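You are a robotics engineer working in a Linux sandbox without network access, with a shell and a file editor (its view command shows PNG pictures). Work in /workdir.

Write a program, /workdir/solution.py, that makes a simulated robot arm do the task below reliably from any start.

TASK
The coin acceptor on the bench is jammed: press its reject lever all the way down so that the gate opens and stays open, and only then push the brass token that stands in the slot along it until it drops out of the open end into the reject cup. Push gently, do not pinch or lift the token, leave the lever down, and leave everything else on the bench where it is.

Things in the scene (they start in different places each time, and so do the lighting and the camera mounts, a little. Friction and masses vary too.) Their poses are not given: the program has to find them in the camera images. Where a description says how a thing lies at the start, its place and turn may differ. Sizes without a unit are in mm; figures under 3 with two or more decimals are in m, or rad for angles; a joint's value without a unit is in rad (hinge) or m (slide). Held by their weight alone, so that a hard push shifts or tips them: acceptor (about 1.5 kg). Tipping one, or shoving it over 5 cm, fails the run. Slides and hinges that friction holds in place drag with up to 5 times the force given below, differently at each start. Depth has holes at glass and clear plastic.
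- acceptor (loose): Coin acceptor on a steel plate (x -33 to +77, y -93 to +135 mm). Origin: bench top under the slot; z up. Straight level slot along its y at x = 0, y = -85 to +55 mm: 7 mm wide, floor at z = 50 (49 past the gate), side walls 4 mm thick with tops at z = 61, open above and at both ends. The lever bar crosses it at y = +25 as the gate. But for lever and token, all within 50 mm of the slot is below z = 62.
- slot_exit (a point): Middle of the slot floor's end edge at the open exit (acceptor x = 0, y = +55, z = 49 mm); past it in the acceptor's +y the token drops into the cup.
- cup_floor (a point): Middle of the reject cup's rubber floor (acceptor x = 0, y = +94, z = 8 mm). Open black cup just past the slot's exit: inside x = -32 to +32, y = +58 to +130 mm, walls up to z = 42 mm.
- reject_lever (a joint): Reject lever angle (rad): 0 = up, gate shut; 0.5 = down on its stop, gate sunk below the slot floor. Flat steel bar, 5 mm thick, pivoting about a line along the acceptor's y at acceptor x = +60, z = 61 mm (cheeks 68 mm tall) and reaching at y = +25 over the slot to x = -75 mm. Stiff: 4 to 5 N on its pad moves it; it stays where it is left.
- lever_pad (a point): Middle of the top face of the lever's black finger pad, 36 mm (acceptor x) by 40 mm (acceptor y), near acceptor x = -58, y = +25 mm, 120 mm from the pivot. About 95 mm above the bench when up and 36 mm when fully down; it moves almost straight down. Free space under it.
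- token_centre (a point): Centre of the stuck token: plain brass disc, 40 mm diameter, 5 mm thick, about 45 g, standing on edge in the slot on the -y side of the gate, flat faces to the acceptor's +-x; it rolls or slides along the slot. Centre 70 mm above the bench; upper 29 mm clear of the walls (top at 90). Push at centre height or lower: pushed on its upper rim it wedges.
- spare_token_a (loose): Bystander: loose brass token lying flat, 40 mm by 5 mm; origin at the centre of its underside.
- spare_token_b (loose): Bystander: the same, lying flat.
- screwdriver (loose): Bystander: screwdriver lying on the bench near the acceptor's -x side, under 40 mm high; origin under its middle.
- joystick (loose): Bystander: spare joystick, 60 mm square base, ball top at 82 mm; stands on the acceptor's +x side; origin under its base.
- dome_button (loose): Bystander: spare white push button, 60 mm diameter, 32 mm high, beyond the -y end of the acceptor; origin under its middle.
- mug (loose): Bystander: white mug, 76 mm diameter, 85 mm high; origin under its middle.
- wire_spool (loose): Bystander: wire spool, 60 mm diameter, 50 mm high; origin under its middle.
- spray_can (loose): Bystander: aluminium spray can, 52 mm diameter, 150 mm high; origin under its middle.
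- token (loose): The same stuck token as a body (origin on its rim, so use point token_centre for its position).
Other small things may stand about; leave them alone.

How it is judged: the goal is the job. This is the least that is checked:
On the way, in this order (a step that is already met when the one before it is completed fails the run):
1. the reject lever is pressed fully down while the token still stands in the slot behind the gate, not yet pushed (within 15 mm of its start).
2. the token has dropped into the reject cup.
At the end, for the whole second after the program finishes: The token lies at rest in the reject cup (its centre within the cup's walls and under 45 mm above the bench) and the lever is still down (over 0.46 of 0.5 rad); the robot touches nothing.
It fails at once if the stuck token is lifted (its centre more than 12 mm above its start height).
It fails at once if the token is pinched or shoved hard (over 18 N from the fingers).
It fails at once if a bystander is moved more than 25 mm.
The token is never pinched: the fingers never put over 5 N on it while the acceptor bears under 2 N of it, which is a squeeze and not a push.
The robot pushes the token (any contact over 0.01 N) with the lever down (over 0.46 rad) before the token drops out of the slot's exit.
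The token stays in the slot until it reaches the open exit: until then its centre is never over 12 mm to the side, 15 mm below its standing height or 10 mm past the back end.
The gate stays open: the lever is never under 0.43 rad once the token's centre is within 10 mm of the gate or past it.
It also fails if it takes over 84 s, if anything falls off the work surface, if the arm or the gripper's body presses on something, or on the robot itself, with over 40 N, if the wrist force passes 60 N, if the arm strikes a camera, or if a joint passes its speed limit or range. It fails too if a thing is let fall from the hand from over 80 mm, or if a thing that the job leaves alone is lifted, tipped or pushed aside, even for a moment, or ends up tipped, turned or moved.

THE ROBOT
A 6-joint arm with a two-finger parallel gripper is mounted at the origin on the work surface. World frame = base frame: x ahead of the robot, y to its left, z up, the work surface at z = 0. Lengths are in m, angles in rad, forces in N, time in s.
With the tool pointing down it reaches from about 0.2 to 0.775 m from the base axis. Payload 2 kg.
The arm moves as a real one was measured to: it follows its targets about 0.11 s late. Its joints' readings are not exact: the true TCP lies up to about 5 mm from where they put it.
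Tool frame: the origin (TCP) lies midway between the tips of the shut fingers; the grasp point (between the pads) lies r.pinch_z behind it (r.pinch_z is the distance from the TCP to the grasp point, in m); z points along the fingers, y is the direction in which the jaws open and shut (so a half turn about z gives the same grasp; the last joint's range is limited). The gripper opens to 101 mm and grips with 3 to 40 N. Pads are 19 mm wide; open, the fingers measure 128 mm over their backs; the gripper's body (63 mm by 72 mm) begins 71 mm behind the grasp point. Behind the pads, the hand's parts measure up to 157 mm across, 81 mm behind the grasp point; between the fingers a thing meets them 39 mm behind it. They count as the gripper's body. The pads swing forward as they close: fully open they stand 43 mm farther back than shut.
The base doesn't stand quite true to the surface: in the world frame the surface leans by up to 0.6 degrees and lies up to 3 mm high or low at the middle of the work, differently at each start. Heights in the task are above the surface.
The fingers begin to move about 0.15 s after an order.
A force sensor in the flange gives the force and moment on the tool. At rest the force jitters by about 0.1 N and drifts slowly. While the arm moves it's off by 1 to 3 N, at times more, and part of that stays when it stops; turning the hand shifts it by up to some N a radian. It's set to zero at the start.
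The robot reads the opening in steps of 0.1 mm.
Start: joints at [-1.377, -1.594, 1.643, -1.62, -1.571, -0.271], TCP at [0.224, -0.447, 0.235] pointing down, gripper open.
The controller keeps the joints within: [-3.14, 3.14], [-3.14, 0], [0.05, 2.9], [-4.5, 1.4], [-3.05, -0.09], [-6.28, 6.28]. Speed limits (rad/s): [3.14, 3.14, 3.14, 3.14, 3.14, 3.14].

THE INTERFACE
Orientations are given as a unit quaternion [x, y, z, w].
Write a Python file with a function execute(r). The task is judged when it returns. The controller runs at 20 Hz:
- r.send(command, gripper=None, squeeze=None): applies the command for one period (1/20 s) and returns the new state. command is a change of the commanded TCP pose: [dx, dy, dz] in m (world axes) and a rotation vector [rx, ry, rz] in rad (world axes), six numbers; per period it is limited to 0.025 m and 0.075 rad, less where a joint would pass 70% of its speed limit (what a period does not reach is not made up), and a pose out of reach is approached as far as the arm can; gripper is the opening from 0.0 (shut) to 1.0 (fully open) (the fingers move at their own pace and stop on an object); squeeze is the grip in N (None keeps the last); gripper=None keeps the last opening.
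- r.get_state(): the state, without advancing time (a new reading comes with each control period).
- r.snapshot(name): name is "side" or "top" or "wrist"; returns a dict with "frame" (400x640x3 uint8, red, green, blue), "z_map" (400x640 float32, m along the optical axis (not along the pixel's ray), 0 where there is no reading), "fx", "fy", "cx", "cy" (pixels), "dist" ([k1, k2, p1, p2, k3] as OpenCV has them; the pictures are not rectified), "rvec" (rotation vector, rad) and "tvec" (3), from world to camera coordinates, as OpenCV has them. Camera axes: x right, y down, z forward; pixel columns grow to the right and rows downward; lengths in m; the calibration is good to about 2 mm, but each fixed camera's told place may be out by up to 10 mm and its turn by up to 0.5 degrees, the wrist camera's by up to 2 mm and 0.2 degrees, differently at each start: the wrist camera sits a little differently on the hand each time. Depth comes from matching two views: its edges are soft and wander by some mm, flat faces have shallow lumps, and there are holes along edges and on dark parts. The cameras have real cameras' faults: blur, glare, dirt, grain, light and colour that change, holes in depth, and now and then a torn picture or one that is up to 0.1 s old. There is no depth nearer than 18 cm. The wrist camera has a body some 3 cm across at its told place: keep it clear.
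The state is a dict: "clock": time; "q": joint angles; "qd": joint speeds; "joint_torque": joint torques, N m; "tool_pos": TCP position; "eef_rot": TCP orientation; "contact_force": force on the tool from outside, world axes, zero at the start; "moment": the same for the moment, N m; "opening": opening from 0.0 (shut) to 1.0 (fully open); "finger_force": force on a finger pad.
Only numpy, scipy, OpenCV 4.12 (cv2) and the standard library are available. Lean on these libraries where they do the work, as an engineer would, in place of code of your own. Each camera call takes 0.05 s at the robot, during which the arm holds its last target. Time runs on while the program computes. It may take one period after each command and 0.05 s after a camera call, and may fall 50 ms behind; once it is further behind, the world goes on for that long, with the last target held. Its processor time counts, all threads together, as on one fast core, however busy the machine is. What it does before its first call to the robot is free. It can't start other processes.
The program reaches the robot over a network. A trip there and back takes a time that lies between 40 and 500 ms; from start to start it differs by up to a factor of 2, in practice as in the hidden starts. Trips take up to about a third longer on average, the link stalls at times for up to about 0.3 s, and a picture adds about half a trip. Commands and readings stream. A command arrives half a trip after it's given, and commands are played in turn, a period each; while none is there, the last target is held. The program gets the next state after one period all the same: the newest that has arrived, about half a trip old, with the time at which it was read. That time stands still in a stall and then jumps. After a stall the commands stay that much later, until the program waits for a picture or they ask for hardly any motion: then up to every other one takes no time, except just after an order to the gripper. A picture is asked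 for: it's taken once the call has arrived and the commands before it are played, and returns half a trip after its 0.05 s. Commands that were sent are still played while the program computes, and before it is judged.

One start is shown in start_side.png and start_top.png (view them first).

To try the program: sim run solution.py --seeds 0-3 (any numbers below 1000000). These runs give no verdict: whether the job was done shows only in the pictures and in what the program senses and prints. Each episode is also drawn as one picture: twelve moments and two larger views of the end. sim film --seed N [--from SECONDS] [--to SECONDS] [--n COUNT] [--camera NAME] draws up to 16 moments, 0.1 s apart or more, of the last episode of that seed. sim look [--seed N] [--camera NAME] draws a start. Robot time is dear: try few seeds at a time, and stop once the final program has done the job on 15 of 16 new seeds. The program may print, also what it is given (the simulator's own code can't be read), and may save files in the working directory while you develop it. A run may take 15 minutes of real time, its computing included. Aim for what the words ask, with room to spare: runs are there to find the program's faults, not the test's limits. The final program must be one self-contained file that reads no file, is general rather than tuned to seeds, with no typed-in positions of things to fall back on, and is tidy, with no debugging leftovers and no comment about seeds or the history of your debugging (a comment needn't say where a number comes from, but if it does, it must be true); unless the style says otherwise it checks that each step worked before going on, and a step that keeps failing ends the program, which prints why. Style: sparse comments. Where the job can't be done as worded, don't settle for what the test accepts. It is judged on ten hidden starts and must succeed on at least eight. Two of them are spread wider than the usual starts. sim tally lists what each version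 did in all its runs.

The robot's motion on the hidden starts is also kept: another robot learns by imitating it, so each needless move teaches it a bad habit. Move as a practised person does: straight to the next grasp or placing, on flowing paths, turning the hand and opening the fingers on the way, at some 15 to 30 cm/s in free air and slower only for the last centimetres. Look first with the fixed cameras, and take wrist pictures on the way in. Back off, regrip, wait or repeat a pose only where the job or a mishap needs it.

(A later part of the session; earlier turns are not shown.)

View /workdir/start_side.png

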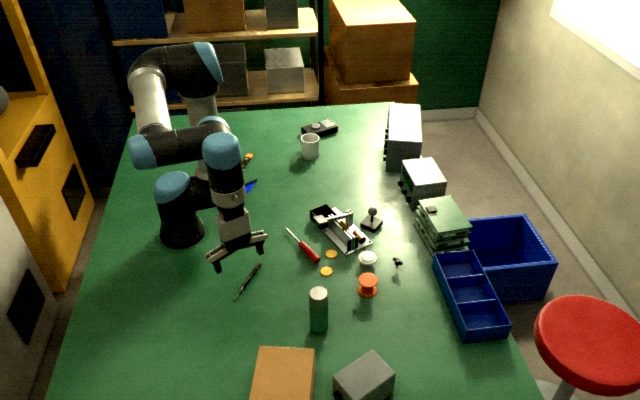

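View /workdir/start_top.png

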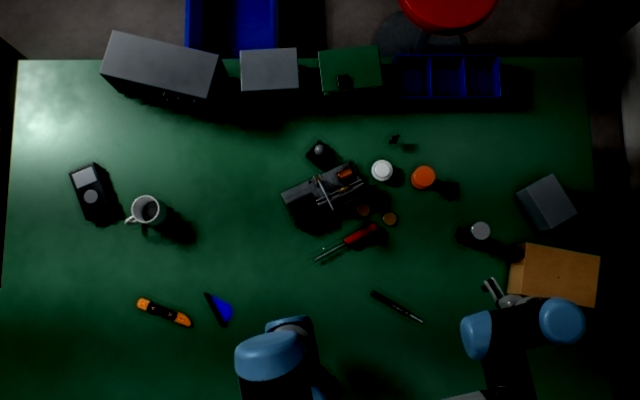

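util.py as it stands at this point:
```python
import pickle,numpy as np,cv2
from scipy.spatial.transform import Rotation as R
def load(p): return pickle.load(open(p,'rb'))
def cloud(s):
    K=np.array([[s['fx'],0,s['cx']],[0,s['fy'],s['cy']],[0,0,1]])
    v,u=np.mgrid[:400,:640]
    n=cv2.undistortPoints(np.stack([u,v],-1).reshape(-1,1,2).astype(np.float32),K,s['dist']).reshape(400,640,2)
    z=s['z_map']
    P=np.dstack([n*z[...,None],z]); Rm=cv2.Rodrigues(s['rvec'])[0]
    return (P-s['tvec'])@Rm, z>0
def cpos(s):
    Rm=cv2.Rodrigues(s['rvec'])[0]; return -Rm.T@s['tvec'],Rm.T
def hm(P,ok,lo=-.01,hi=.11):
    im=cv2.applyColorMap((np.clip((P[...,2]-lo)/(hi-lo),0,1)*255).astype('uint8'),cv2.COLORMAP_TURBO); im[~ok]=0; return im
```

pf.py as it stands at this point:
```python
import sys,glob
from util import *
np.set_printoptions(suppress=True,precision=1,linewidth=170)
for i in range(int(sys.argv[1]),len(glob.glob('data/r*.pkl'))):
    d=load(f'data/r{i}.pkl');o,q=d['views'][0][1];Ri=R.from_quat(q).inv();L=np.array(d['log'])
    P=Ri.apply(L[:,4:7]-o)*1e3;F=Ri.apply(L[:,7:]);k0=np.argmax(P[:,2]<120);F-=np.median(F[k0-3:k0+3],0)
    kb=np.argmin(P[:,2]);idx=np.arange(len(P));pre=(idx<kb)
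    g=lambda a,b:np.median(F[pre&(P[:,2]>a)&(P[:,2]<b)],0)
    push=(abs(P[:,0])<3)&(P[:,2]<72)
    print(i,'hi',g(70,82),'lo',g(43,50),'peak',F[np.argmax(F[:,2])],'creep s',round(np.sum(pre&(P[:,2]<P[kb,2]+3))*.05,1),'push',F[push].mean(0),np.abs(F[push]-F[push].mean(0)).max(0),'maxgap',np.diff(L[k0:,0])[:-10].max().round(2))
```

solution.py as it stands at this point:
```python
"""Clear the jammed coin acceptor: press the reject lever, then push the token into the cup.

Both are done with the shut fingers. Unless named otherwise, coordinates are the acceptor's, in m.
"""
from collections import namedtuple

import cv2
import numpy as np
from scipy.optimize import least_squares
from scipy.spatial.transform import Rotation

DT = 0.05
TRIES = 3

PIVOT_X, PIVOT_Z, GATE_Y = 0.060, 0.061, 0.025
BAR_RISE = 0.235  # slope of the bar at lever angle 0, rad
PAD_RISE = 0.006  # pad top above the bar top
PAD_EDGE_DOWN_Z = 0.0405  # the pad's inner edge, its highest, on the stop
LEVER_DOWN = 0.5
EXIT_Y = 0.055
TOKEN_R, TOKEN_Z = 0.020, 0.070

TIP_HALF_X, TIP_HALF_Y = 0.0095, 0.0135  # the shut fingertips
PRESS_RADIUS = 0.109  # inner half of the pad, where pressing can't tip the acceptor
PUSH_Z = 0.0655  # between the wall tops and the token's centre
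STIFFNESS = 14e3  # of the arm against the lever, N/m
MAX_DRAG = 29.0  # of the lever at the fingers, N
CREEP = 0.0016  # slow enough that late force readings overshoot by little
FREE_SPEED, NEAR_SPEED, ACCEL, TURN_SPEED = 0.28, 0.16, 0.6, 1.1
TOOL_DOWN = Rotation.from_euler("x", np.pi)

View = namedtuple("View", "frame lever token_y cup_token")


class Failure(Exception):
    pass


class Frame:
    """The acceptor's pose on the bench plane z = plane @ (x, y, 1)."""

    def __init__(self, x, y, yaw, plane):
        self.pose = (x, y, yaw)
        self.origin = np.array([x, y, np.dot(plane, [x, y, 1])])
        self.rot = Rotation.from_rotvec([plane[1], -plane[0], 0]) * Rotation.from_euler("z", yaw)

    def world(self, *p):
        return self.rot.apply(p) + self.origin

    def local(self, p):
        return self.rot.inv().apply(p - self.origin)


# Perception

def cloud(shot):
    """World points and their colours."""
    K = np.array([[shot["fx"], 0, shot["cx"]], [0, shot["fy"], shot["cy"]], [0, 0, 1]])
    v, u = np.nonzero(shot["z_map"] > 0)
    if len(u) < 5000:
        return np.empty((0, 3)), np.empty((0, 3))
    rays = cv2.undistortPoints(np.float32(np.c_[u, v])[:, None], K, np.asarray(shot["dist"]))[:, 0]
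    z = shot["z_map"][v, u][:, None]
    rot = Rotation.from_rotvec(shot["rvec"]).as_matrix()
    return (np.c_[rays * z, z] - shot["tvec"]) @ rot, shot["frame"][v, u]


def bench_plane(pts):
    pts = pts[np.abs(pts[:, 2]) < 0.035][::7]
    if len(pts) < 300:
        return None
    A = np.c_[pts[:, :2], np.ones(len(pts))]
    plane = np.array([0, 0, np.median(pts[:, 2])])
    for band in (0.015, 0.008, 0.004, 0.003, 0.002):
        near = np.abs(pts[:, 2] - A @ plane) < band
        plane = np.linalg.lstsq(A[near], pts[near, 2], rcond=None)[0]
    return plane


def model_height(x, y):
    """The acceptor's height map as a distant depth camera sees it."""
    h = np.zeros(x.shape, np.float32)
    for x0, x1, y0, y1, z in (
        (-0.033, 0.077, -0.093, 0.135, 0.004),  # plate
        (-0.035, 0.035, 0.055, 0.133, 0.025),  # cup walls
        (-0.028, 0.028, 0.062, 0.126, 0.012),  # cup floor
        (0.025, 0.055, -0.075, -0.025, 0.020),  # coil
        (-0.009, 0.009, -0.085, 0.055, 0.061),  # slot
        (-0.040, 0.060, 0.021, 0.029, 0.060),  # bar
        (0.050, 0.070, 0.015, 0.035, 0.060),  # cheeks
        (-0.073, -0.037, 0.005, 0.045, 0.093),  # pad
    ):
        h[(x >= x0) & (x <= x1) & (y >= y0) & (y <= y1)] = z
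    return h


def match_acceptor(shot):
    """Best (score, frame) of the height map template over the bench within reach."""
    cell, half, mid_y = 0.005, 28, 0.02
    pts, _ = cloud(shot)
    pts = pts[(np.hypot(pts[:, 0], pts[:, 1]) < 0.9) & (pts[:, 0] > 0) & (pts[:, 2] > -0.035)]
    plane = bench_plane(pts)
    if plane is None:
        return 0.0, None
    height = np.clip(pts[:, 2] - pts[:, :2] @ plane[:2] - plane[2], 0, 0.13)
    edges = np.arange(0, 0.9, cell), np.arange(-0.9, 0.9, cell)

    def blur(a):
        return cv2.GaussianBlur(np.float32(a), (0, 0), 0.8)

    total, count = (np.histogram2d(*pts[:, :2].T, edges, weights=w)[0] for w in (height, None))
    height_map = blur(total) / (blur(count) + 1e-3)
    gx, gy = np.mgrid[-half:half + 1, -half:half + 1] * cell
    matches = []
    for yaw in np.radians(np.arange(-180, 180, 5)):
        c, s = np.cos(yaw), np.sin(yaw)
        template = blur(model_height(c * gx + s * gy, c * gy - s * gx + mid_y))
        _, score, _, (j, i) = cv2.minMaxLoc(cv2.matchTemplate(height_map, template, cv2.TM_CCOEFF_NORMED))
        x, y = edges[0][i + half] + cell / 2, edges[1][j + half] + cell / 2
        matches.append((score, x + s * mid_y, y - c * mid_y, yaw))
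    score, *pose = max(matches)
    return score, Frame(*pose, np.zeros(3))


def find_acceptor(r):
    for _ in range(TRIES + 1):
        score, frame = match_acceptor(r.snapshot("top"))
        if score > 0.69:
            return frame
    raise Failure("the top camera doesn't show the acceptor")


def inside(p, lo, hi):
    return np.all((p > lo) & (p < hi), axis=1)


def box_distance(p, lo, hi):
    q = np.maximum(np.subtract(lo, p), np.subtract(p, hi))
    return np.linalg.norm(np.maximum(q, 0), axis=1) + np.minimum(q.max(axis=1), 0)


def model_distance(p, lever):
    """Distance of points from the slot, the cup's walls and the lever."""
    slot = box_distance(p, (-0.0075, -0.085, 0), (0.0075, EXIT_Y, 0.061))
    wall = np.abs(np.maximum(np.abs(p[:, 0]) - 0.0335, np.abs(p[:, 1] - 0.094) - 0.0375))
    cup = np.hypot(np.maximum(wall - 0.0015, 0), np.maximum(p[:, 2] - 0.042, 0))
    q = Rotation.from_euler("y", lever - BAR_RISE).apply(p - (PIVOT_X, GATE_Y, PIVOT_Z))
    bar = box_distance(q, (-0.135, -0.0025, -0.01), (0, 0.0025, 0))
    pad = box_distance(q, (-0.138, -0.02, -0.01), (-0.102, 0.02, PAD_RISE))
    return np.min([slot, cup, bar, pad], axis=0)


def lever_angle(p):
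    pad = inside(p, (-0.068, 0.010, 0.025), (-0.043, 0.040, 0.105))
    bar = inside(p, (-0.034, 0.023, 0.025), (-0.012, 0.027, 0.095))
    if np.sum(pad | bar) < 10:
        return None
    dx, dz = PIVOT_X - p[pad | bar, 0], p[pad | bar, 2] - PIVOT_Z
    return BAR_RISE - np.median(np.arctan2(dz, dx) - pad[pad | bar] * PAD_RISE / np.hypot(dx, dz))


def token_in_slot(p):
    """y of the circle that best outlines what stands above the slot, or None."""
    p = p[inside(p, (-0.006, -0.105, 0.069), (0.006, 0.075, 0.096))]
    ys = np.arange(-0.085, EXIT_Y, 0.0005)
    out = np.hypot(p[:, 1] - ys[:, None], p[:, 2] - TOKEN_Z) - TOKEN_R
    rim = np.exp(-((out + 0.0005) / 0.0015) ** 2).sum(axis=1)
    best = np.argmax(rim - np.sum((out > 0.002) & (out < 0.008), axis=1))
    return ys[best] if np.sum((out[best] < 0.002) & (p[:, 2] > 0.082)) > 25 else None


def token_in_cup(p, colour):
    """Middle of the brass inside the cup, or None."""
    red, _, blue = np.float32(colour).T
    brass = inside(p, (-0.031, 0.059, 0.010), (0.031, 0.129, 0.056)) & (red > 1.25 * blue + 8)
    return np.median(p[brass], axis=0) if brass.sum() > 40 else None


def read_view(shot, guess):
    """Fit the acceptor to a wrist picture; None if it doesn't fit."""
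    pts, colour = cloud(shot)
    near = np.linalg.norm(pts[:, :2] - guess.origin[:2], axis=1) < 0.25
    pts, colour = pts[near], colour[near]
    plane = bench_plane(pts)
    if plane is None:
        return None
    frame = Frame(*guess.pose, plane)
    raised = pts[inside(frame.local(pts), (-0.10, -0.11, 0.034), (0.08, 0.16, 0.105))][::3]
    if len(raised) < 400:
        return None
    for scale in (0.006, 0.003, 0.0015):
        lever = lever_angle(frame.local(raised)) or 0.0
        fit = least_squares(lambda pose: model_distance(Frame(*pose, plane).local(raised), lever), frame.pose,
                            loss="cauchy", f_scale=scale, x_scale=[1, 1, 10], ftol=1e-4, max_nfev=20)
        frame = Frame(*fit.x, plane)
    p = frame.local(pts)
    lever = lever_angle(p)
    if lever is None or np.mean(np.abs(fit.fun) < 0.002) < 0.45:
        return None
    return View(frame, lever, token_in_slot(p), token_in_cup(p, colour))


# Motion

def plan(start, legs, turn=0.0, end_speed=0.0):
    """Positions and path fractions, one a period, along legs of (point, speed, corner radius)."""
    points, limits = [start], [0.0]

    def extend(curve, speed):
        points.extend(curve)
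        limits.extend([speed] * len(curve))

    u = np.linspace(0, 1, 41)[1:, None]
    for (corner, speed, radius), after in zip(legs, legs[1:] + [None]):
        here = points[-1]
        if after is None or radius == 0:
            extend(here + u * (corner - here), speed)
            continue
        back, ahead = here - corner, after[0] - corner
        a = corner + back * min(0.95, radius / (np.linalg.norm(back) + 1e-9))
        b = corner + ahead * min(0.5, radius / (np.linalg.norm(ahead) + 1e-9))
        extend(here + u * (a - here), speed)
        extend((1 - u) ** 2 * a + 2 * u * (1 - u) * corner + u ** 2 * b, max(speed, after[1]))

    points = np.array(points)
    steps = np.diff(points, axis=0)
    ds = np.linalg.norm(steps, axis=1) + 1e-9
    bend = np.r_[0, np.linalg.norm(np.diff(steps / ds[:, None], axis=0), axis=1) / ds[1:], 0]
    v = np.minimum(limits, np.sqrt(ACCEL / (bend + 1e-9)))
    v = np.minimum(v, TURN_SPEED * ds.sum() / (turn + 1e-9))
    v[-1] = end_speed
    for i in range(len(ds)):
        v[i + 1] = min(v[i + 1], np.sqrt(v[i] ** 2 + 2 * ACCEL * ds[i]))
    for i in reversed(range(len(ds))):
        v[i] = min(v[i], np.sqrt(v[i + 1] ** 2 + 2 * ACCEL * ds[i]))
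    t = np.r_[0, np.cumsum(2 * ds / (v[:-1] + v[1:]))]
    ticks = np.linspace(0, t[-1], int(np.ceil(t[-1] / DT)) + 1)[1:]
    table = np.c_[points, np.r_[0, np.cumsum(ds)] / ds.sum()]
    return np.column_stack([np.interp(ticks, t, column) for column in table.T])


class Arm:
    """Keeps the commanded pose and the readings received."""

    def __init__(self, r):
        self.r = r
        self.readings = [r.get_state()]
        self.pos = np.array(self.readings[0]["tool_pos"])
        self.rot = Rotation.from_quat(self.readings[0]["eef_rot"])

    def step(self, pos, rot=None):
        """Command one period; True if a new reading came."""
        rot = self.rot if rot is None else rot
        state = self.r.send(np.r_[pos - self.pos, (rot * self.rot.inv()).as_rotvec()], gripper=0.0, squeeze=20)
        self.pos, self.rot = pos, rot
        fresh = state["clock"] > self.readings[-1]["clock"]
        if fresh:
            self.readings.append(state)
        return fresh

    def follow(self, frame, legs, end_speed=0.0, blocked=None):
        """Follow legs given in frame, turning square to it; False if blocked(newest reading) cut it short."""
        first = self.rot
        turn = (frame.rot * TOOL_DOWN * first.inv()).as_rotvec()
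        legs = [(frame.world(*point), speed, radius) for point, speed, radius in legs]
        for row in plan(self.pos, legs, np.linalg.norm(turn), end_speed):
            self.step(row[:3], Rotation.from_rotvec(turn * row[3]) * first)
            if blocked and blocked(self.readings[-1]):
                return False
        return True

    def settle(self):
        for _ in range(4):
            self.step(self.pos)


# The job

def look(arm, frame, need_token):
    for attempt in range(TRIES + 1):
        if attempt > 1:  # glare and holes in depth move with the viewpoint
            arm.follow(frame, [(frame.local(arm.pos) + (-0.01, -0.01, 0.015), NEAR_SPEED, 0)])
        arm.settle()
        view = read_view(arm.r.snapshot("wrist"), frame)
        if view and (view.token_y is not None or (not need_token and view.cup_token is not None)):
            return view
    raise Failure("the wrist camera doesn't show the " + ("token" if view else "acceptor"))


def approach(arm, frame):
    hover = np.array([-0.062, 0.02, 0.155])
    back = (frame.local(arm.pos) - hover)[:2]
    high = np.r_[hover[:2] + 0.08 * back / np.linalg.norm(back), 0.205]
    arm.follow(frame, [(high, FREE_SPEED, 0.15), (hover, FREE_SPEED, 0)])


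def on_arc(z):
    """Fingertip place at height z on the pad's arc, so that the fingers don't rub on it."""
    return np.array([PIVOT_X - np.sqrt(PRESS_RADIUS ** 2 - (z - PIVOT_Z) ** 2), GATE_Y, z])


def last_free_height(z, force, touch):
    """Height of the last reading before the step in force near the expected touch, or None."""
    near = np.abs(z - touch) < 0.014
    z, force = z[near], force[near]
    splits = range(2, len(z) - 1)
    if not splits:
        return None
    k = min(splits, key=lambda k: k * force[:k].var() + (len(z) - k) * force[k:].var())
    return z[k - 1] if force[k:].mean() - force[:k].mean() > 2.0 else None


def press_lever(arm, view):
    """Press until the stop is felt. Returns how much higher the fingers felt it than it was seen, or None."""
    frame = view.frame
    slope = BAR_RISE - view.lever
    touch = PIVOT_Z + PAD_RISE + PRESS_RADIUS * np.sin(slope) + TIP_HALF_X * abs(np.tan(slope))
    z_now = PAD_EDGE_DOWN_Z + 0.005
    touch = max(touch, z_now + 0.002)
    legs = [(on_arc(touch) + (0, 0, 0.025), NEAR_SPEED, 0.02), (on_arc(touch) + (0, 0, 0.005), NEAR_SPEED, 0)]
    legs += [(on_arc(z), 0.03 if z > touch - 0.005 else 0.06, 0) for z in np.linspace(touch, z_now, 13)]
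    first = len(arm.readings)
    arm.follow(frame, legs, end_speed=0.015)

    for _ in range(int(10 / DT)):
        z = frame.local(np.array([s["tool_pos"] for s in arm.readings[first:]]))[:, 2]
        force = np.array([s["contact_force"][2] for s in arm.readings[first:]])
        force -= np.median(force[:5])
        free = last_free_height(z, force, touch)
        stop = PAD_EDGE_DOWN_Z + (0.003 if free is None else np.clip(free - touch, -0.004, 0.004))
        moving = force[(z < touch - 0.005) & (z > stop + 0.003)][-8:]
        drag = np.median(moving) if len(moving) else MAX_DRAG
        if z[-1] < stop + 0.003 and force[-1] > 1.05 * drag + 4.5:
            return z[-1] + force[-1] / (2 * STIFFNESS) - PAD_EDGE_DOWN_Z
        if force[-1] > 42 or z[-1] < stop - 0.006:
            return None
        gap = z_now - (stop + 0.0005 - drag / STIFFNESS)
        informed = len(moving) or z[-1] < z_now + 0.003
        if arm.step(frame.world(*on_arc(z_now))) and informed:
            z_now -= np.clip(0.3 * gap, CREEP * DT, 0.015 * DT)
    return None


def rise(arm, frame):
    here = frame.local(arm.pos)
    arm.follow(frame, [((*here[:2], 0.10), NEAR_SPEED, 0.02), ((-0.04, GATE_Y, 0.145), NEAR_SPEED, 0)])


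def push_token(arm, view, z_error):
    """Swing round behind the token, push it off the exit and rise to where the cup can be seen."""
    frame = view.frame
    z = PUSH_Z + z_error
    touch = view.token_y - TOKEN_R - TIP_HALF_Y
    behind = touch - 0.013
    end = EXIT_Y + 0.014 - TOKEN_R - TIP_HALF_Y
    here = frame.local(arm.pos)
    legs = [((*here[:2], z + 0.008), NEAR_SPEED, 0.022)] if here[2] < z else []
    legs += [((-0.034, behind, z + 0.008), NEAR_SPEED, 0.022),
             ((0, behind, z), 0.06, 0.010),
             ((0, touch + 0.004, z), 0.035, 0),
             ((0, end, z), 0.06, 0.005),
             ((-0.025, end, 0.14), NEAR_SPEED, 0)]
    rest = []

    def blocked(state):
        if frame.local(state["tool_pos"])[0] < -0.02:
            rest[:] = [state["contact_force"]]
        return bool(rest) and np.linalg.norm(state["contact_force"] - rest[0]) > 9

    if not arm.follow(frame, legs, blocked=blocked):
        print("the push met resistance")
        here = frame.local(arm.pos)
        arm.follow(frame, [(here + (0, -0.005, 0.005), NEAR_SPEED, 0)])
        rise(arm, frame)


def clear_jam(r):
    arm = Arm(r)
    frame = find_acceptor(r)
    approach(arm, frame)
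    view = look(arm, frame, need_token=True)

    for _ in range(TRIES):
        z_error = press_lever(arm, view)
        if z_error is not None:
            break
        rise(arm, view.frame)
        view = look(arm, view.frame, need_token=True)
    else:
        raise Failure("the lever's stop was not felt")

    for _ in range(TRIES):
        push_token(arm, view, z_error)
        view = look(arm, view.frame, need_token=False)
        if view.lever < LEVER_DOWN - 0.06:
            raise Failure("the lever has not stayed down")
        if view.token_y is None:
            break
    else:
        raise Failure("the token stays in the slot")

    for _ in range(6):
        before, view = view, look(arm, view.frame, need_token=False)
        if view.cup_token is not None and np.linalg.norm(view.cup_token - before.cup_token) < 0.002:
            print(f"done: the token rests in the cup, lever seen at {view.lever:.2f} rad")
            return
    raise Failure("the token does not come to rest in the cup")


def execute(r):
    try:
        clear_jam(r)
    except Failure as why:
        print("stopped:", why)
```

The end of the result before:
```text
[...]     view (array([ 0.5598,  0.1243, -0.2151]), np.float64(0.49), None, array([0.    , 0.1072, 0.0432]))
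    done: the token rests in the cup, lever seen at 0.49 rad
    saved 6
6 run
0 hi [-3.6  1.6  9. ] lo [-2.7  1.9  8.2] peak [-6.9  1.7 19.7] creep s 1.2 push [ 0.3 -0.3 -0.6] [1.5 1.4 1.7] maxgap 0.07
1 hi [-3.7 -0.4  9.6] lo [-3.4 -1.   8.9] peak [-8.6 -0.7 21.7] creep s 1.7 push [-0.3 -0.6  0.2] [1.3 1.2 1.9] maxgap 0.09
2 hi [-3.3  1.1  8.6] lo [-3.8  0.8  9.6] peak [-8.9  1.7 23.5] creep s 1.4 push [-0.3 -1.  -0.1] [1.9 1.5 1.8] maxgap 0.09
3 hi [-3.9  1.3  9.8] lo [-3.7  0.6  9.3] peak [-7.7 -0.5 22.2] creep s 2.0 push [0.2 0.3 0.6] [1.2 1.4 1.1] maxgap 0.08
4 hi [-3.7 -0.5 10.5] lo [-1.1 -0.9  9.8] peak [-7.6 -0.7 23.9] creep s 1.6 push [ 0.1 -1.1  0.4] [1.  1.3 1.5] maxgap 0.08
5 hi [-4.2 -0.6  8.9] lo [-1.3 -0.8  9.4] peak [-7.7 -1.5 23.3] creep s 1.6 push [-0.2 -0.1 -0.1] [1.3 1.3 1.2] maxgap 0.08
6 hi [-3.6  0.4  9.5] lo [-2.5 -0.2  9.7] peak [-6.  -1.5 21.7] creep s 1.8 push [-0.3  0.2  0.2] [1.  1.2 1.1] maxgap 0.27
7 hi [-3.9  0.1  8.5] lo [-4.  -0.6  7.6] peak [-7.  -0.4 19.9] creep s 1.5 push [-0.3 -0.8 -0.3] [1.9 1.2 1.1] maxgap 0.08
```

```bash
cd /workdir; cat > t5.py <<'E'
from util import load,R
import util,copy
from solution import *
rng=np.random.default_rng(1)
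def knock(s,f,boxes):
    s=dict(s);P,ok=util.cloud(s);Q=f.local(P.reshape(-1,3));z=s['z_map'].copy()
    for lo,hi in boxes: z[inside(Q,lo,hi).reshape(400,640)]=0
    s['z_map']=z;return s
pad=((-.085,-.005,-.02),(-.03,.055,.12));cup=((-.04,.055,-.02),(.04,.14,.06))
for i in range(8):
    d=load(f'data/r{i}.pkl');top=d['shots'][0][1];w=d['shots'][1][1]
    s0,f=match_acceptor(top);o=[]
    for b in([pad],[cup],[pad,cup]):
        s,g=match_acceptor(knock(top,f,b));o.append((round(s,2),int(np.linalg.norm(g.origin-f.origin)*1e3)))
    s,g=match_acceptor(knock(top,f,[((-.09,-.1,-1),(.09,.14,1))]))
    v=read_view(w,f);e=[]
    for b in([pad],[cup],[pad,cup]):
        u=read_view(knock(w,v.frame,b),f);e.append(u and (round(np.linalg.norm(u.frame.origin-v.frame.origin)*1e3,1),round(float(u.lever-v.lever),3)))
    bad=[]
    for k in range(25):
        dl=rng.uniform(-1,1,3)*[.028,.028,.12];u=read_view(w,Frame(*(np.array(v.frame.pose)+dl),np.zeros(3)))
        if u is None or np.linalg.norm(u.frame.origin-v.frame.origin)>.002: bad.append((dl.round(3).tolist(),u and round(float(np.linalg.norm(u.frame.origin-v.frame.origin)*1e3),1)))
    print(i,round(s0,2),o,'clutter',round(s,2),e,bad, 'coarse err',(v.frame.local(f.origin)*1e3).round(0))
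E
OMP_NUM_THREADS=1 python3 t5.py | sed 's/np.float64//g'
```

```text
0 0.89 [(0.62, 609), (0.86, 0), (0.62, 609)] clutter 0.64 [((0.2), -0.003), ((0.7), 0.002), ((1.0), -0.004)] [] coarse err [ 6. 14.  3.]
1 0.83 [(0.62, 457), (0.8, 5), (0.62, 457)] clutter 0.66 [((0.4), 0.0), ((1.0), 0.002), ((1.2), 0.001)] [] coarse err [7. 4. 0.]
2 0.85 [(0.63, 692), (0.83, 0), (0.63, 692)] clutter 0.65 [((0.2), 0.001), ((1.0), 0.002), ((1.3), -0.002)] [] coarse err [  1. -13.   5.]
3 0.82 [(0.63, 482), (0.8, 0), (0.63, 482)] clutter 0.63 [((0.3), -0.0), ((1.4), 0.002), ((1.3), -0.003)] [] coarse err [14.  6.  2.]
4 0.84 [(0.63, 488), (0.81, 0), (0.63, 488)] clutter 0.63 [((0.3), 0.003), ((1.0), 0.002), ((1.6), 0.0)] [] coarse err [2. 2. 4.]
5 0.83 [(0.62, 498), (0.81, 0), (0.62, 498)] clutter 0.62 [((0.4), -0.003), ((1.1), 0.002), ((1.3), -0.003)] [] coarse err [-3.  2.  1.]
6 0.82 [(0.63, 296), (0.8, 0), (0.63, 296)] clutter 0.63 [((0.2), 0.002), ((0.6), 0.001), ((0.7), 0.002)] [] coarse err [ 3. -1.  0.]
7 0.85 [(0.64, 558), (0.83, 0), (0.64, 558)] clutter 0.64 [((0.2), 0.001), ((0.9), 0.002), ((1.1), -0.0)] [] coarse err [ 3. -1. -1.]
```

```bash
cd /workdir; python3 - <<'E'
s=open('solution.py').read()
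a=s.index('    height_map = blur');b=s.index('    score, *pose = max')
s=s[:a]+'''    height_map = blur(total) / (blur(count) + 1e-3)
    seen = np.float32(count > 0)  # holes count neither for nor against a match
    gx, gy = np.mgrid[-half:half + 1, -half:half + 1] * cell

    def correlate(image, kernel):
        return cv2.matchTemplate(seen * image, kernel, cv2.TM_CCORR)

    matches = []
    for yaw in np.radians(np.arange(-180, 180, 6)):
        c, s = np.cos(yaw), np.sin(yaw)
        x, y = c * gx + s * gy, c * gy - s * gx + mid_y
        window = np.float32((np.abs(x) < 0.085) & (np.abs(y - mid_y) < 0.12))
        template = window * blur(model_height(x, y))
        energy = correlate(height_map ** 2, window) + correlate(1, template ** 2)
        overlap = 2 * correlate(height_map, template) / np.maximum(energy, np.sum(template ** 2))
        _, score, _, (j, i) = cv2.minMaxLoc(overlap)
        x, y = edges[0][i + half] + cell / 2, edges[1][j + half] + cell / 2
        matches.append((score, x + s * mid_y, y - c * mid_y, yaw))
'''+s[b:]
open('solution.py','w').write(s)
t=open('t5.py').read()
t=t[:t.index('    v=read_view')]+"    import time;t0=time.process_time();match_acceptor(top);print(i,round(s0,2),np.round(f.pose,3),o,'clutter',round(s,2),time.process_time()-t0)\n"
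open('t6.py','w').write(t.replace("rng=","cv2.setNumThreads(1);rng="))
E
OMP_NUM_THREADS=1 python3 t6.py | sed 's/np.float64//g'
```

```text
0 0.95 [0.511 0.189 0.419] [(0.93, 0), (0.95, 0), (0.89, 0)] clutter 0.7 0.12714433000000014
1 0.94 [ 0.554 -0.041 -0.419] [(0.93, 5), (0.95, 0), (0.9, 5)] clutter 0.71 0.13123489100000008
2 0.93 [ 0.515 -0.077  0.105] [(0.92, 5), (0.94, 0), (0.92, 5)] clutter 0.71 0.13023692900000006
3 0.95 [ 0.564 -0.006 -0.419] [(0.94, 0), (0.95, 0), (0.86, 3)] clutter 0.72 0.126178538
4 0.95 [ 0.533  0.013 -0.209] [(0.94, 5), (0.95, 0), (0.87, 2)] clutter 0.71 0.12914918099999984
5 0.94 [ 0.534  0.044 -0.419] [(0.93, 5), (0.95, 0), (0.92, 5)] clutter 0.68 0.12743823899999995
6 0.93 [ 0.563  0.123 -0.209] [(0.91, 0), (0.93, 0), (0.9, 6)] clutter 0.71 0.12638262900000008
7 0.94 [ 0.53   0.048 -0.105] [(0.92, 0), (0.94, 0), (0.91, 0)] clutter 0.7 0.1271764390000003
```

```bash
cd /workdir; sed -i 's/score > 0.69/score > 0.79/' solution.py
cat > t7.py <<'E'
from util import load,R
from solution import *
for i in range(8):
    d=load(f'data/r{i}.pkl');o=[]
    for (n,s),(g,_) in zip(d['shots'][1:],d['views']):
        v=read_view(s,Frame(*g,np.zeros(3)));P,c=cloud(s);p=v.frame.local(P);k=inside(p,(-.025,.066,.0115),(.025,.122,.056))
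        c=np.float32(c[k]);o.append((int(k.sum()),int((c[:,0]>1.25*c[:,2]+8).sum()),(np.median(p[k],0)*1e3).round(1).tolist() if k.sum() else None))
    print(i,o)
class Mock:
    def __init__(s,drag,err,lag,ang,rng,K):
        s.__dict__.update(locals());s.c=np.array([-.062,.02,.155]);s.h=[s.c]*40;s.t=0;s.peak=0;s.stall=0
        s.top=(.067+.109*np.sin(.235-ang)+.0095*abs(np.tan(.235-ang)))+err;s.stop=.0405+err;s.st=[s.sim()]*40;s.last=s.st[0]
    def sim(s):
        p=s.h[-lag//2].copy();F=0
        if p[2]<s.top:
            s.top=max(s.stop,min(s.top,p[2]+s.drag/s.K));F=(s.top-p[2])*s.K;p[2]+=F/s.K*.6
        s.peak=max(s.peak,F)
        return dict(clock=s.t,tool_pos=p,eef_rot=np.array([1.,0,0,0]),contact_force=np.array([0,0,F+s.rng.normal(1,.6)]))
    def get_state(s): return s.last
    def send(s,c,**k):
        s.t+=.05;s.c=s.c+c[:3];s.h.append(s.c);s.st.append(s.sim())
        if s.rng.random()<.01: s.stall=6
        if s.stall: s.stall-=1
        else: s.last=s.st[-lag//2]
        return s.last
rng=np.random.default_rng(0)
for drag in(4.5,10,20,29):
  for ang in(.03,.45):
    o=[]
    for k in range(40):
        err=rng.uniform(-.003,.003);lag=int(rng.integers(6,17));m=Mock(drag,err,lag,ang,rng,rng.uniform(10e3,14e3));a=Arm(m)
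        z=press_lever(a,View(Frame(0,0,0,np.zeros(3)),ang,0,None));t=m.t
        for _ in range(20): a.step(a.pos)
        o.append((z is None,m.peak,(m.top-m.stop)*1e3,0 if z is None else abs(z-err)*1e3,t))
    print(drag,ang,'max fail,peak,short,zerr,t',np.max(o,0).round(1),'mean',np.mean(o,0).round(2))
E
OMP_NUM_THREADS=1 python3 t7.py
```

```text
0 [(0, 0, None), (748, 527, [0.9, 102.9, 35.7]), (731, 531, [0.6, 103.6, 35.0])]
1 [(0, 0, None), (665, 406, [1.6, 106.0, 36.1]), (677, 401, [1.3, 105.8, 35.5])]
2 [(0, 0, None), (665, 598, [1.1, 102.2, 36.6]), (683, 626, [0.8, 102.9, 36.3])]
3 [(0, 0, None), (641, 306, [2.1, 106.8, 36.3]), (662, 307, [2.2, 106.2, 36.2])]
4 [(0, 0, None), (646, 588, [1.4, 105.8, 36.3]), (639, 589, [1.5, 106.2, 36.4])]
5 [(0, 0, None), (649, 602, [0.9, 106.5, 36.1]), (659, 614, [0.7, 106.5, 35.6])]
6 [(0, 0, None), (655, 284, [1.5, 107.5, 35.8]), (670, 285, [1.5, 107.3, 35.6])]
7 [(0, 0, None), (674, 197, [1.9, 106.8, 36.9]), (685, 185, [1.5, 106.4, 35.4])]
4.5 0.03 max fail,peak,short,zerr,t [ 0.  25.5  0.   0.1  6.2] mean [ 0.   18.63  0.    0.04  3.99]
4.5 0.45 max fail,peak,short,zerr,t [  1.  100.    0.    0.3   4.4] mean [ 0.22 36.39  0.    0.05  3.38]
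10 0.03 max fail,peak,short,zerr,t [ 0.  31.1  0.   0.1  6.2] mean [ 0.   25.14  0.    0.07  4.02]
10 0.45 max fail,peak,short,zerr,t [1.000e+00 1.129e+02 0.000e+00 1.000e-01 5.100e+00] mean [4.200e-01 5.558e+01 0.000e+00 4.000e-02 3.530e+00]
20 0.03 max fail,peak,short,zerr,t [ 1.  41.5  0.   0.2  7. ] mean [2.000e-02 3.398e+01 0.000e+00 9.000e-02 4.160e+00]
20 0.45 max fail,peak,short,zerr,t [ 0.  49.   0.   0.3  5.2] mean [ 0.   37.88  0.    0.1   3.43]
29 0.03 max fail,peak,short,zerr,t [ 1.  50.7  0.1  0.3  7.1] mean [ 0.08 43.97  0.    0.12  4.26]
29 0.45 max fail,peak,short,zerr,t [ 0.  56.6  0.   0.3  5.2] mean [ 0.   44.82  0.    0.14  3.71]
```

```bash
cd /workdir; python3 - <<'E'
s=open('solution.py').read()
def rep(a,b):
    global s
    assert a in s,a
    s=s.replace(a,b)
rep('''    """World points and their colours."""\n''','')
rep("return np.empty((0, 3)), np.empty((0, 3))","return np.empty((0, 3))")
rep(''' @ rot, shot["frame"][v, u]''',' @ rot')
rep("pts, _ = cloud(shot)","pts = cloud(shot)")
a=s.index('def token_in_cup');b=s.index('def read_view')
s=s[:a]+'''def token_in_cup(p):
    """Middle of what rises above the cup's floor, or None."""
    p = p[inside(p, (-0.027, 0.064, 0.0112), (0.027, 0.124, 0.056))]
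    return np.median(p, axis=0) if len(p) > 100 else None


'''+s[b:]
rep('''    pts, colour = cloud(shot)
    near = np.linalg.norm(pts[:, :2] - guess.origin[:2], axis=1) < 0.25
    pts, colour = pts[near], colour[near]
''','''    pts = cloud(shot)
    pts = pts[np.linalg.norm(pts[:, :2] - guess.origin[:2], axis=1) < 0.25]
''')
rep("token_in_cup(p, colour))","token_in_cup(p))")
rep("free = last_free_height(z, force, touch)","free = last_free_height(z, force, touch) if view.lever < LEVER_DOWN / 2 else None")
rep("z[-1] < stop - 0.006","z[-1] < PAD_EDGE_DOWN_Z - 0.007")
rep("z_now -= np.clip(0.3 * gap, CREEP * DT, 0.015 * DT)","z_now -= np.clip(0.3 * gap, CREEP * DT * 20 / max(drag, 20), 0.015 * DT)")
rep('''        self.rot = Rotation.from_quat(self.readings[0]["eef_rot"])
''','''        self.rot = Rotation.from_quat(self.readings[0]["eef_rot"])
        self.idle = 0
''')
rep('''        self.pos, self.rot = pos, rot
''','''        self.idle = self.idle + 1 if np.array_equal(pos, self.pos) else 0
        self.pos, self.rot = pos, rot
''')
rep('''        for _ in range(4):
            self.step''','''        while self.idle < 4:
            self.step''')
rep('''    for _ in range(int(10 / DT)):
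''','''    # The first touch on the pad tells where the stop is: close in on that, then creep until the force rises.
    for _ in range(int(12 / DT)):
''')
rep('''        if view.cup_token is not None and np.linalg.norm(view.cup_token - before.cup_token) < 0.002:
''','''        if view.token_y is None and np.linalg.norm(view.cup_token - before.cup_token) < 0.002:
''')
rep('''        if view.token_y is None:
            break''','''        if view.cup_token is not None:
            break''')
rep("if view.token_y is None and np.linalg","if view.cup_token is not None and np.linalg")
rep('''        before, view = view, look(arm, view.frame, need_token=False)
        if view.cup_token is not None and np.linalg.norm(view.cup_token - before.cup_token) < 0.002:
''','''        before, view = view.cup_token, look(arm, view.frame, need_token=False)
        if before is not None and view.cup_token is not None and np.linalg.norm(view.cup_token - before) < 0.002:
''')
open('solution.py','w').write(s)
t=open('t7.py').read()
t=t[:t.index('for i in range(8)')]+'''np.set_printoptions(suppress=True)
for i in range(8):
    d=load(f'data/r{i}.pkl');print([read_view(s,Frame(*g,np.zeros(3)))[2:] for (n,s),(g,_) in zip(d['shots'][1:],d['views'])])
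'''+t[t.index('class Mock'):].replace("(.03,.45)","(.03,.2,.4,.45,.49)")
open('t7.py','w').write(t)
E
OMP_NUM_THREADS=1 python3 t7.py| sed 's/np.float64//g'
```

```text
[((-0.030999999999999958), None), (None, array([0.00090257, 0.10327206, 0.03475796])), (None, array([0.00066934, 0.10395389, 0.03396674]))]
[((-0.008999999999999939), None), (None, array([0.00167664, 0.10667512, 0.03538823])), (None, array([0.00133776, 0.10620609, 0.03448732]))]
[((-0.029999999999999957), None), (None, array([0.00110625, 0.10242061, 0.03619681])), (None, array([0.00082018, 0.10296792, 0.03595353]))]
[((-0.016499999999999945), None), (None, array([0.002105  , 0.10746645, 0.03550378])), (None, array([0.00227141, 0.10669092, 0.03545272]))]
[((-0.03249999999999996), None), (None, array([0.00151551, 0.10654403, 0.03556675])), (None, array([0.00161299, 0.10682303, 0.03523572]))]
[((-0.03249999999999996), None), (None, array([0.00096322, 0.10666401, 0.03489136])), (None, array([0.0007507 , 0.1069071 , 0.03517728]))]
[((-0.00999999999999994), None), (None, array([0.00151012, 0.1076019 , 0.0349258 ])), (None, array([0.00154097, 0.10780996, 0.03513942]))]
[((-0.02149999999999995), None), (None, array([0.00193516, 0.10740211, 0.03636357])), (None, array([0.00161615, 0.10699512, 0.03468254]))]
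4.5 0.03 max fail,peak,short,zerr,t [ 0.  25.5  0.   0.1  6.2] mean [ 0.   18.63  0.    0.04  3.99]
4.5 0.2 max fail,peak,short,zerr,t [ 0.  30.   0.   0.1  7.5] mean [ 0.   18.58  0.    0.04  3.88]
4.5 0.4 max fail,peak,short,zerr,t [ 0.  45.8  0.   0.3  9.8] mean [ 0.   41.19  0.    0.14  6.81]
4.5 0.45 max fail,peak,short,zerr,t [ 0.  44.8  0.   0.3 11. ] mean [ 0.   40.83  0.    0.12  7.35]
4.5 0.49 max fail,peak,short,zerr,t [ 0.  45.   0.   0.3 10.4] mean [ 0.   40.72  0.    0.12  7.15]
10 0.03 max fail,peak,short,zerr,t [ 0.  30.3  0.   0.1  4.8] mean [ 0.   23.93  0.    0.06  3.87]
10 0.2 max fail,peak,short,zerr,t [ 0.  30.7  0.   0.1  5.6] mean [ 0.   23.86  0.    0.05  3.86]
10 0.4 max fail,peak,short,zerr,t [ 0.  46.1  0.   0.3 10.5] mean [ 0.   41.12  0.    0.12  7.71]
10 0.45 max fail,peak,short,zerr,t [ 0.  45.8  0.   0.3 10.5] mean [ 0.   41.2   0.    0.12  7.35]
10 0.49 max fail,peak,short,zerr,t [ 0.  45.1  0.   0.2 11.1] mean [ 0.   41.48  0.    0.12  7.63]
20 0.03 max fail,peak,short,zerr,t [ 0.  42.6  0.   0.2  6.6] mean [ 0.   33.49  0.    0.08  4.09]
20 0.2 max fail,peak,short,zerr,t [ 0.  40.4  0.   0.2  7.1] mean [ 0.   34.66  0.    0.09  4.08]
20 0.4 max fail,peak,short,zerr,t [ 0.  44.8  0.   0.3 11.3] mean [ 0.   41.37  0.    0.12  7.93]
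20 0.45 max fail,peak,short,zerr,t [ 0.  46.2  0.   0.2 10.6] mean [ 0.   40.81  0.    0.11  7.4 ]
20 0.49 max fail,peak,short,zerr,t [ 0.  45.8  0.   0.3 10.2] mean [ 0.   40.29  0.    0.13  7.12]
29 0.03 max fail,peak,short,zerr,t [ 0.  45.7  0.   0.3 10. ] mean [ 0.   41.4   0.    0.13  4.61]
29 0.2 max fail,peak,short,zerr,t [ 0.  45.7  0.   0.3  8.3] mean [ 0.   41.6   0.    0.13  4.38]
29 0.4 max fail,peak,short,zerr,t [ 0.  46.   0.   0.3 10.7] mean [ 0.   41.32  0.    0.14  6.91]
29 0.45 max fail,peak,short,zerr,t [ 0.  45.5  0.   0.3 11.1] mean [ 0.   41.82  0.    0.15  7.03]
29 0.49 max fail,peak,short,zerr,t [ 0.  45.2  0.   0.3 10.4] mean [ 0.   40.69  0.    0.12  6.74]
```

```bash
cd /workdir; sim run solution.py --seeds 100-107
```

```text
seed 100: ran (15.23 s, 0.11 s of it while the program computed)
  peaks (forces smoothed over 0.04 s; joint_speed as a share of its limit): {'wrist_N': 24.7, 'joint_speed': 0.24}
  printed:
    done: the token rests in the cup, lever seen at 0.49 rad
seed 101: ran (17.81 s, 0.17 s of it while the program computed)
  peaks (forces smoothed over 0.04 s; joint_speed as a share of its limit): {'wrist_N': 24.46, 'joint_speed': 0.2}
  printed:
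    done: the token rests in the cup, lever seen at 0.49 rad
seed 102: ran (15.33 s, 0.11 s of it while the program computed)
  peaks (forces smoothed over 0.04 s; joint_speed as a share of its limit): {'wrist_N': 23.56, 'joint_speed': 0.22}
  printed:
    done: the token rests in the cup, lever seen at 0.49 rad
seed 103: ran (14.66 s, 0.09 s of it while the program computed)
  peaks (forces smoothed over 0.04 s; joint_speed as a share of its limit): {'wrist_N': 20.79, 'joint_speed': 0.22}
  printed:
    done: the token rests in the cup, lever seen at 0.49 rad
seed 104: ran (18.24 s, 0.2 s of it while the program computed)
  peaks (forces smoothed over 0.04 s; joint_speed as a share of its limit): {'wrist_N': 25.21, 'joint_speed': 0.22}
  printed:
    stopped: the token does not come to rest in the cup
seed 105: ran (18.02 s, 0.16 s of it while the program computed)
  peaks (forces smoothed over 0.04 s; joint_speed as a share of its limit): {'wrist_N': 25.62, 'joint_speed': 0.24}
  printed:
    done: the token rests in the cup, lever seen at 0.49 rad
seed 106: ran (15.93 s, 0.14 s of it while the program computed)
  peaks (forces smoothed over 0.04 s; joint_speed as a share of its limit): {'wrist_N': 16.79, 'joint_speed': 0.22}
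  printed:
    done: the token rests in the cup, lever seen at 0.49 rad
seed 107: ran (14.37 s, 0.11 s of it while the program computed)
  peaks (forces smoothed over 0.04 s; joint_speed as a share of its limit): {'wrist_N': 23.25, 'joint_speed': 0.2}
  printed:
    done: the token rests in the cup, lever seen at 0.49 rad
seed 100 drawn, picture: /workdir/pics/film_28_100.png
seed 101 drawn, picture: /workdir/pics/film_28_101.png
seed 102 drawn, picture: /workdir/pics/film_28_102.png
seed 103 drawn, picture: /workdir/pics/film_28_103.png
seed 104 drawn, picture: /workdir/pics/film_28_104.png
seed 105 drawn, picture: /workdir/pics/film_28_105.png
seed 106 drawn, picture: /workdir/pics/film_28_106.png
seed 107 drawn, picture: /workdir/pics/film_28_107.png
8 run
```

```bash
cd /workdir; sim film --seed 104 --from 10.5 --to 19 --n 16 --camera wrist; python3 -c "
import cv2,numpy as np
im=[cv2.imread(f'pics/film_28_{s}.png')[675:,:600] for s in range(100,108)]
cv2.imwrite('pics/a.png',np.vstack([np.hstack(im[:4]),np.hstack(im[4:])]))"; ls -t pics | head -3
```

View /workdir/pics/a.png

```text
picture: /workdir/pics/part_1_104.png
a.png
part_1_104.png
film_28_107.png
```

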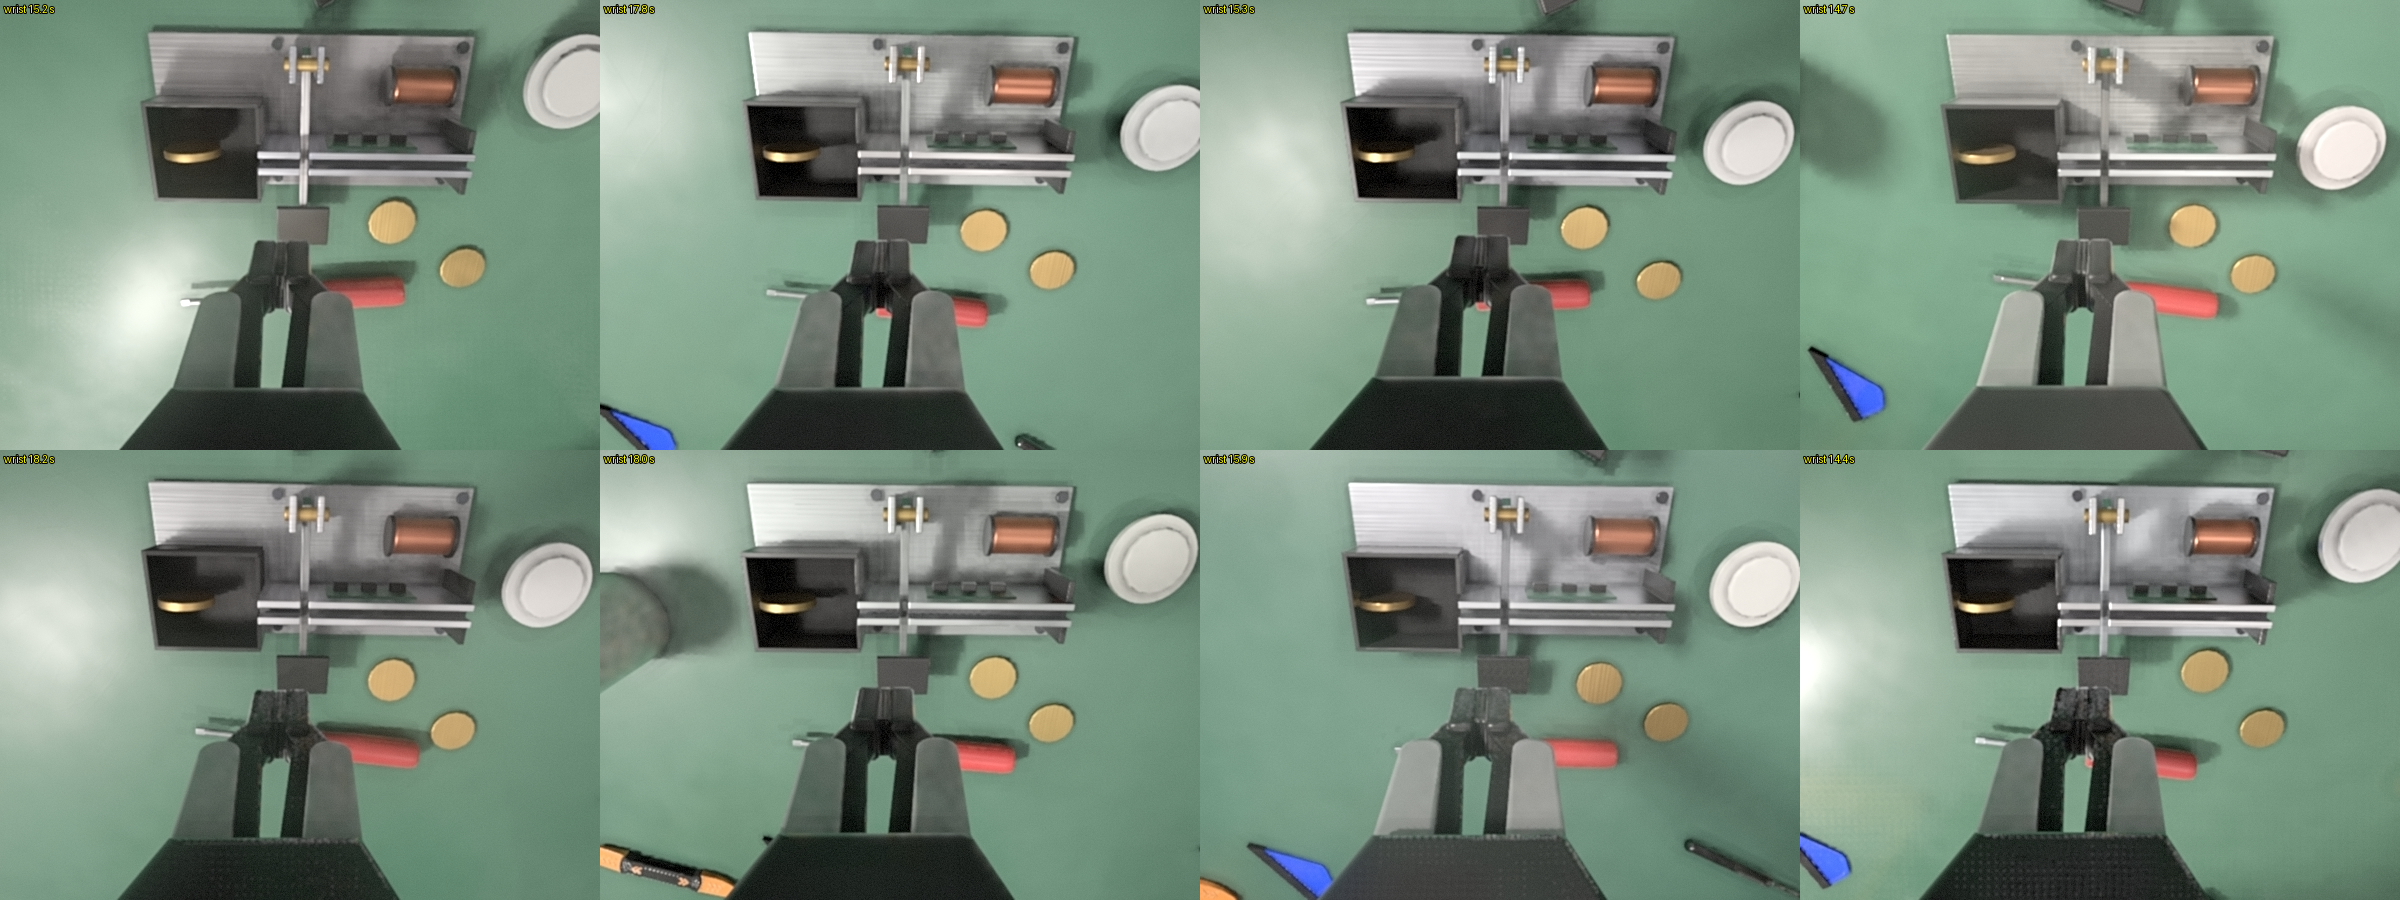

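View /workdir/pics/part_1_104.png

```bash
cd /workdir; cat solution.py tail.py > dev.py; sim run dev.py --seeds 104
```

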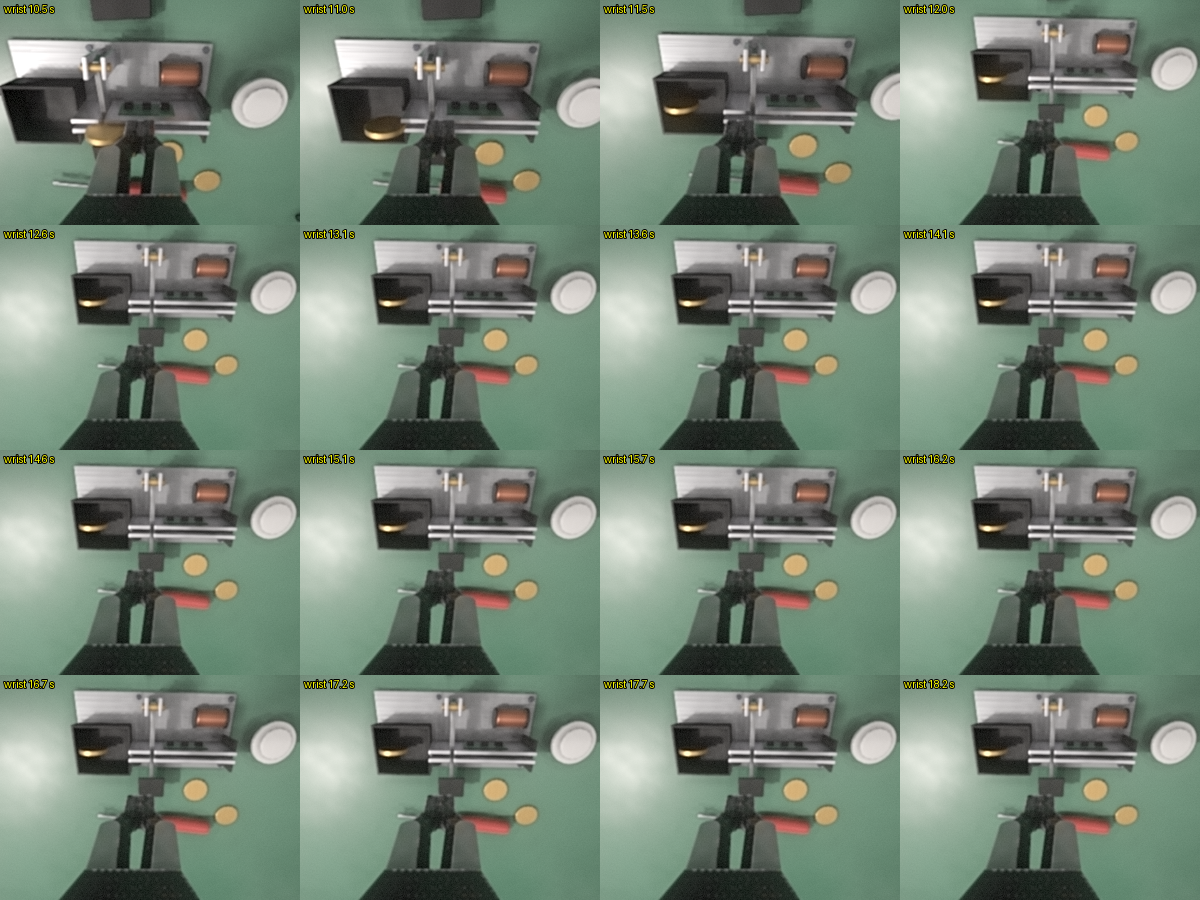

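```text
seed 104: ran (16.79 s, 0.15 s of it while the program computed)
  peaks (forces smoothed over 0.04 s; joint_speed as a share of its limit): {'wrist_N': 25.21, 'joint_speed': 0.22}
  printed:
    match 0.94 [ 0.531  0.013 -0.314]
    view (array([ 0.537 ,  0.0104, -0.3063]), np.float64(0.022), np.float64(-0.016), None)
    press zerr -0.23 free-touch -0.47 t 7.7167
    view (array([ 0.5368,  0.0092, -0.3076]), np.float64(0.491), None, array([0.0003, 0.1036, 0.0427]))
    view (array([ 0.537 ,  0.0091, -0.3071]), np.float64(0.491), None, array([0.0013, 0.1066, 0.0387]))
    view (array([ 0.537 ,  0.0092, -0.3054]), np.float64(0.491), None, array([0.0012, 0.1042, 0.0375]))
    view (array([ 0.5371,  0.0092, -0.3063]), np.float64(0.491), None, array([0.0013, 0.1066, 0.0362]))
    view (array([ 0.5369,  0.0091, -0.3078]), np.float64(0.491), None, array([0.0014, 0.1051, 0.0349]))
    done: the token rests in the cup, lever seen at 0.49 rad
    saved 8
seed 104 drawn, picture: /workdir/pics/film_29_104.png
1 run
```

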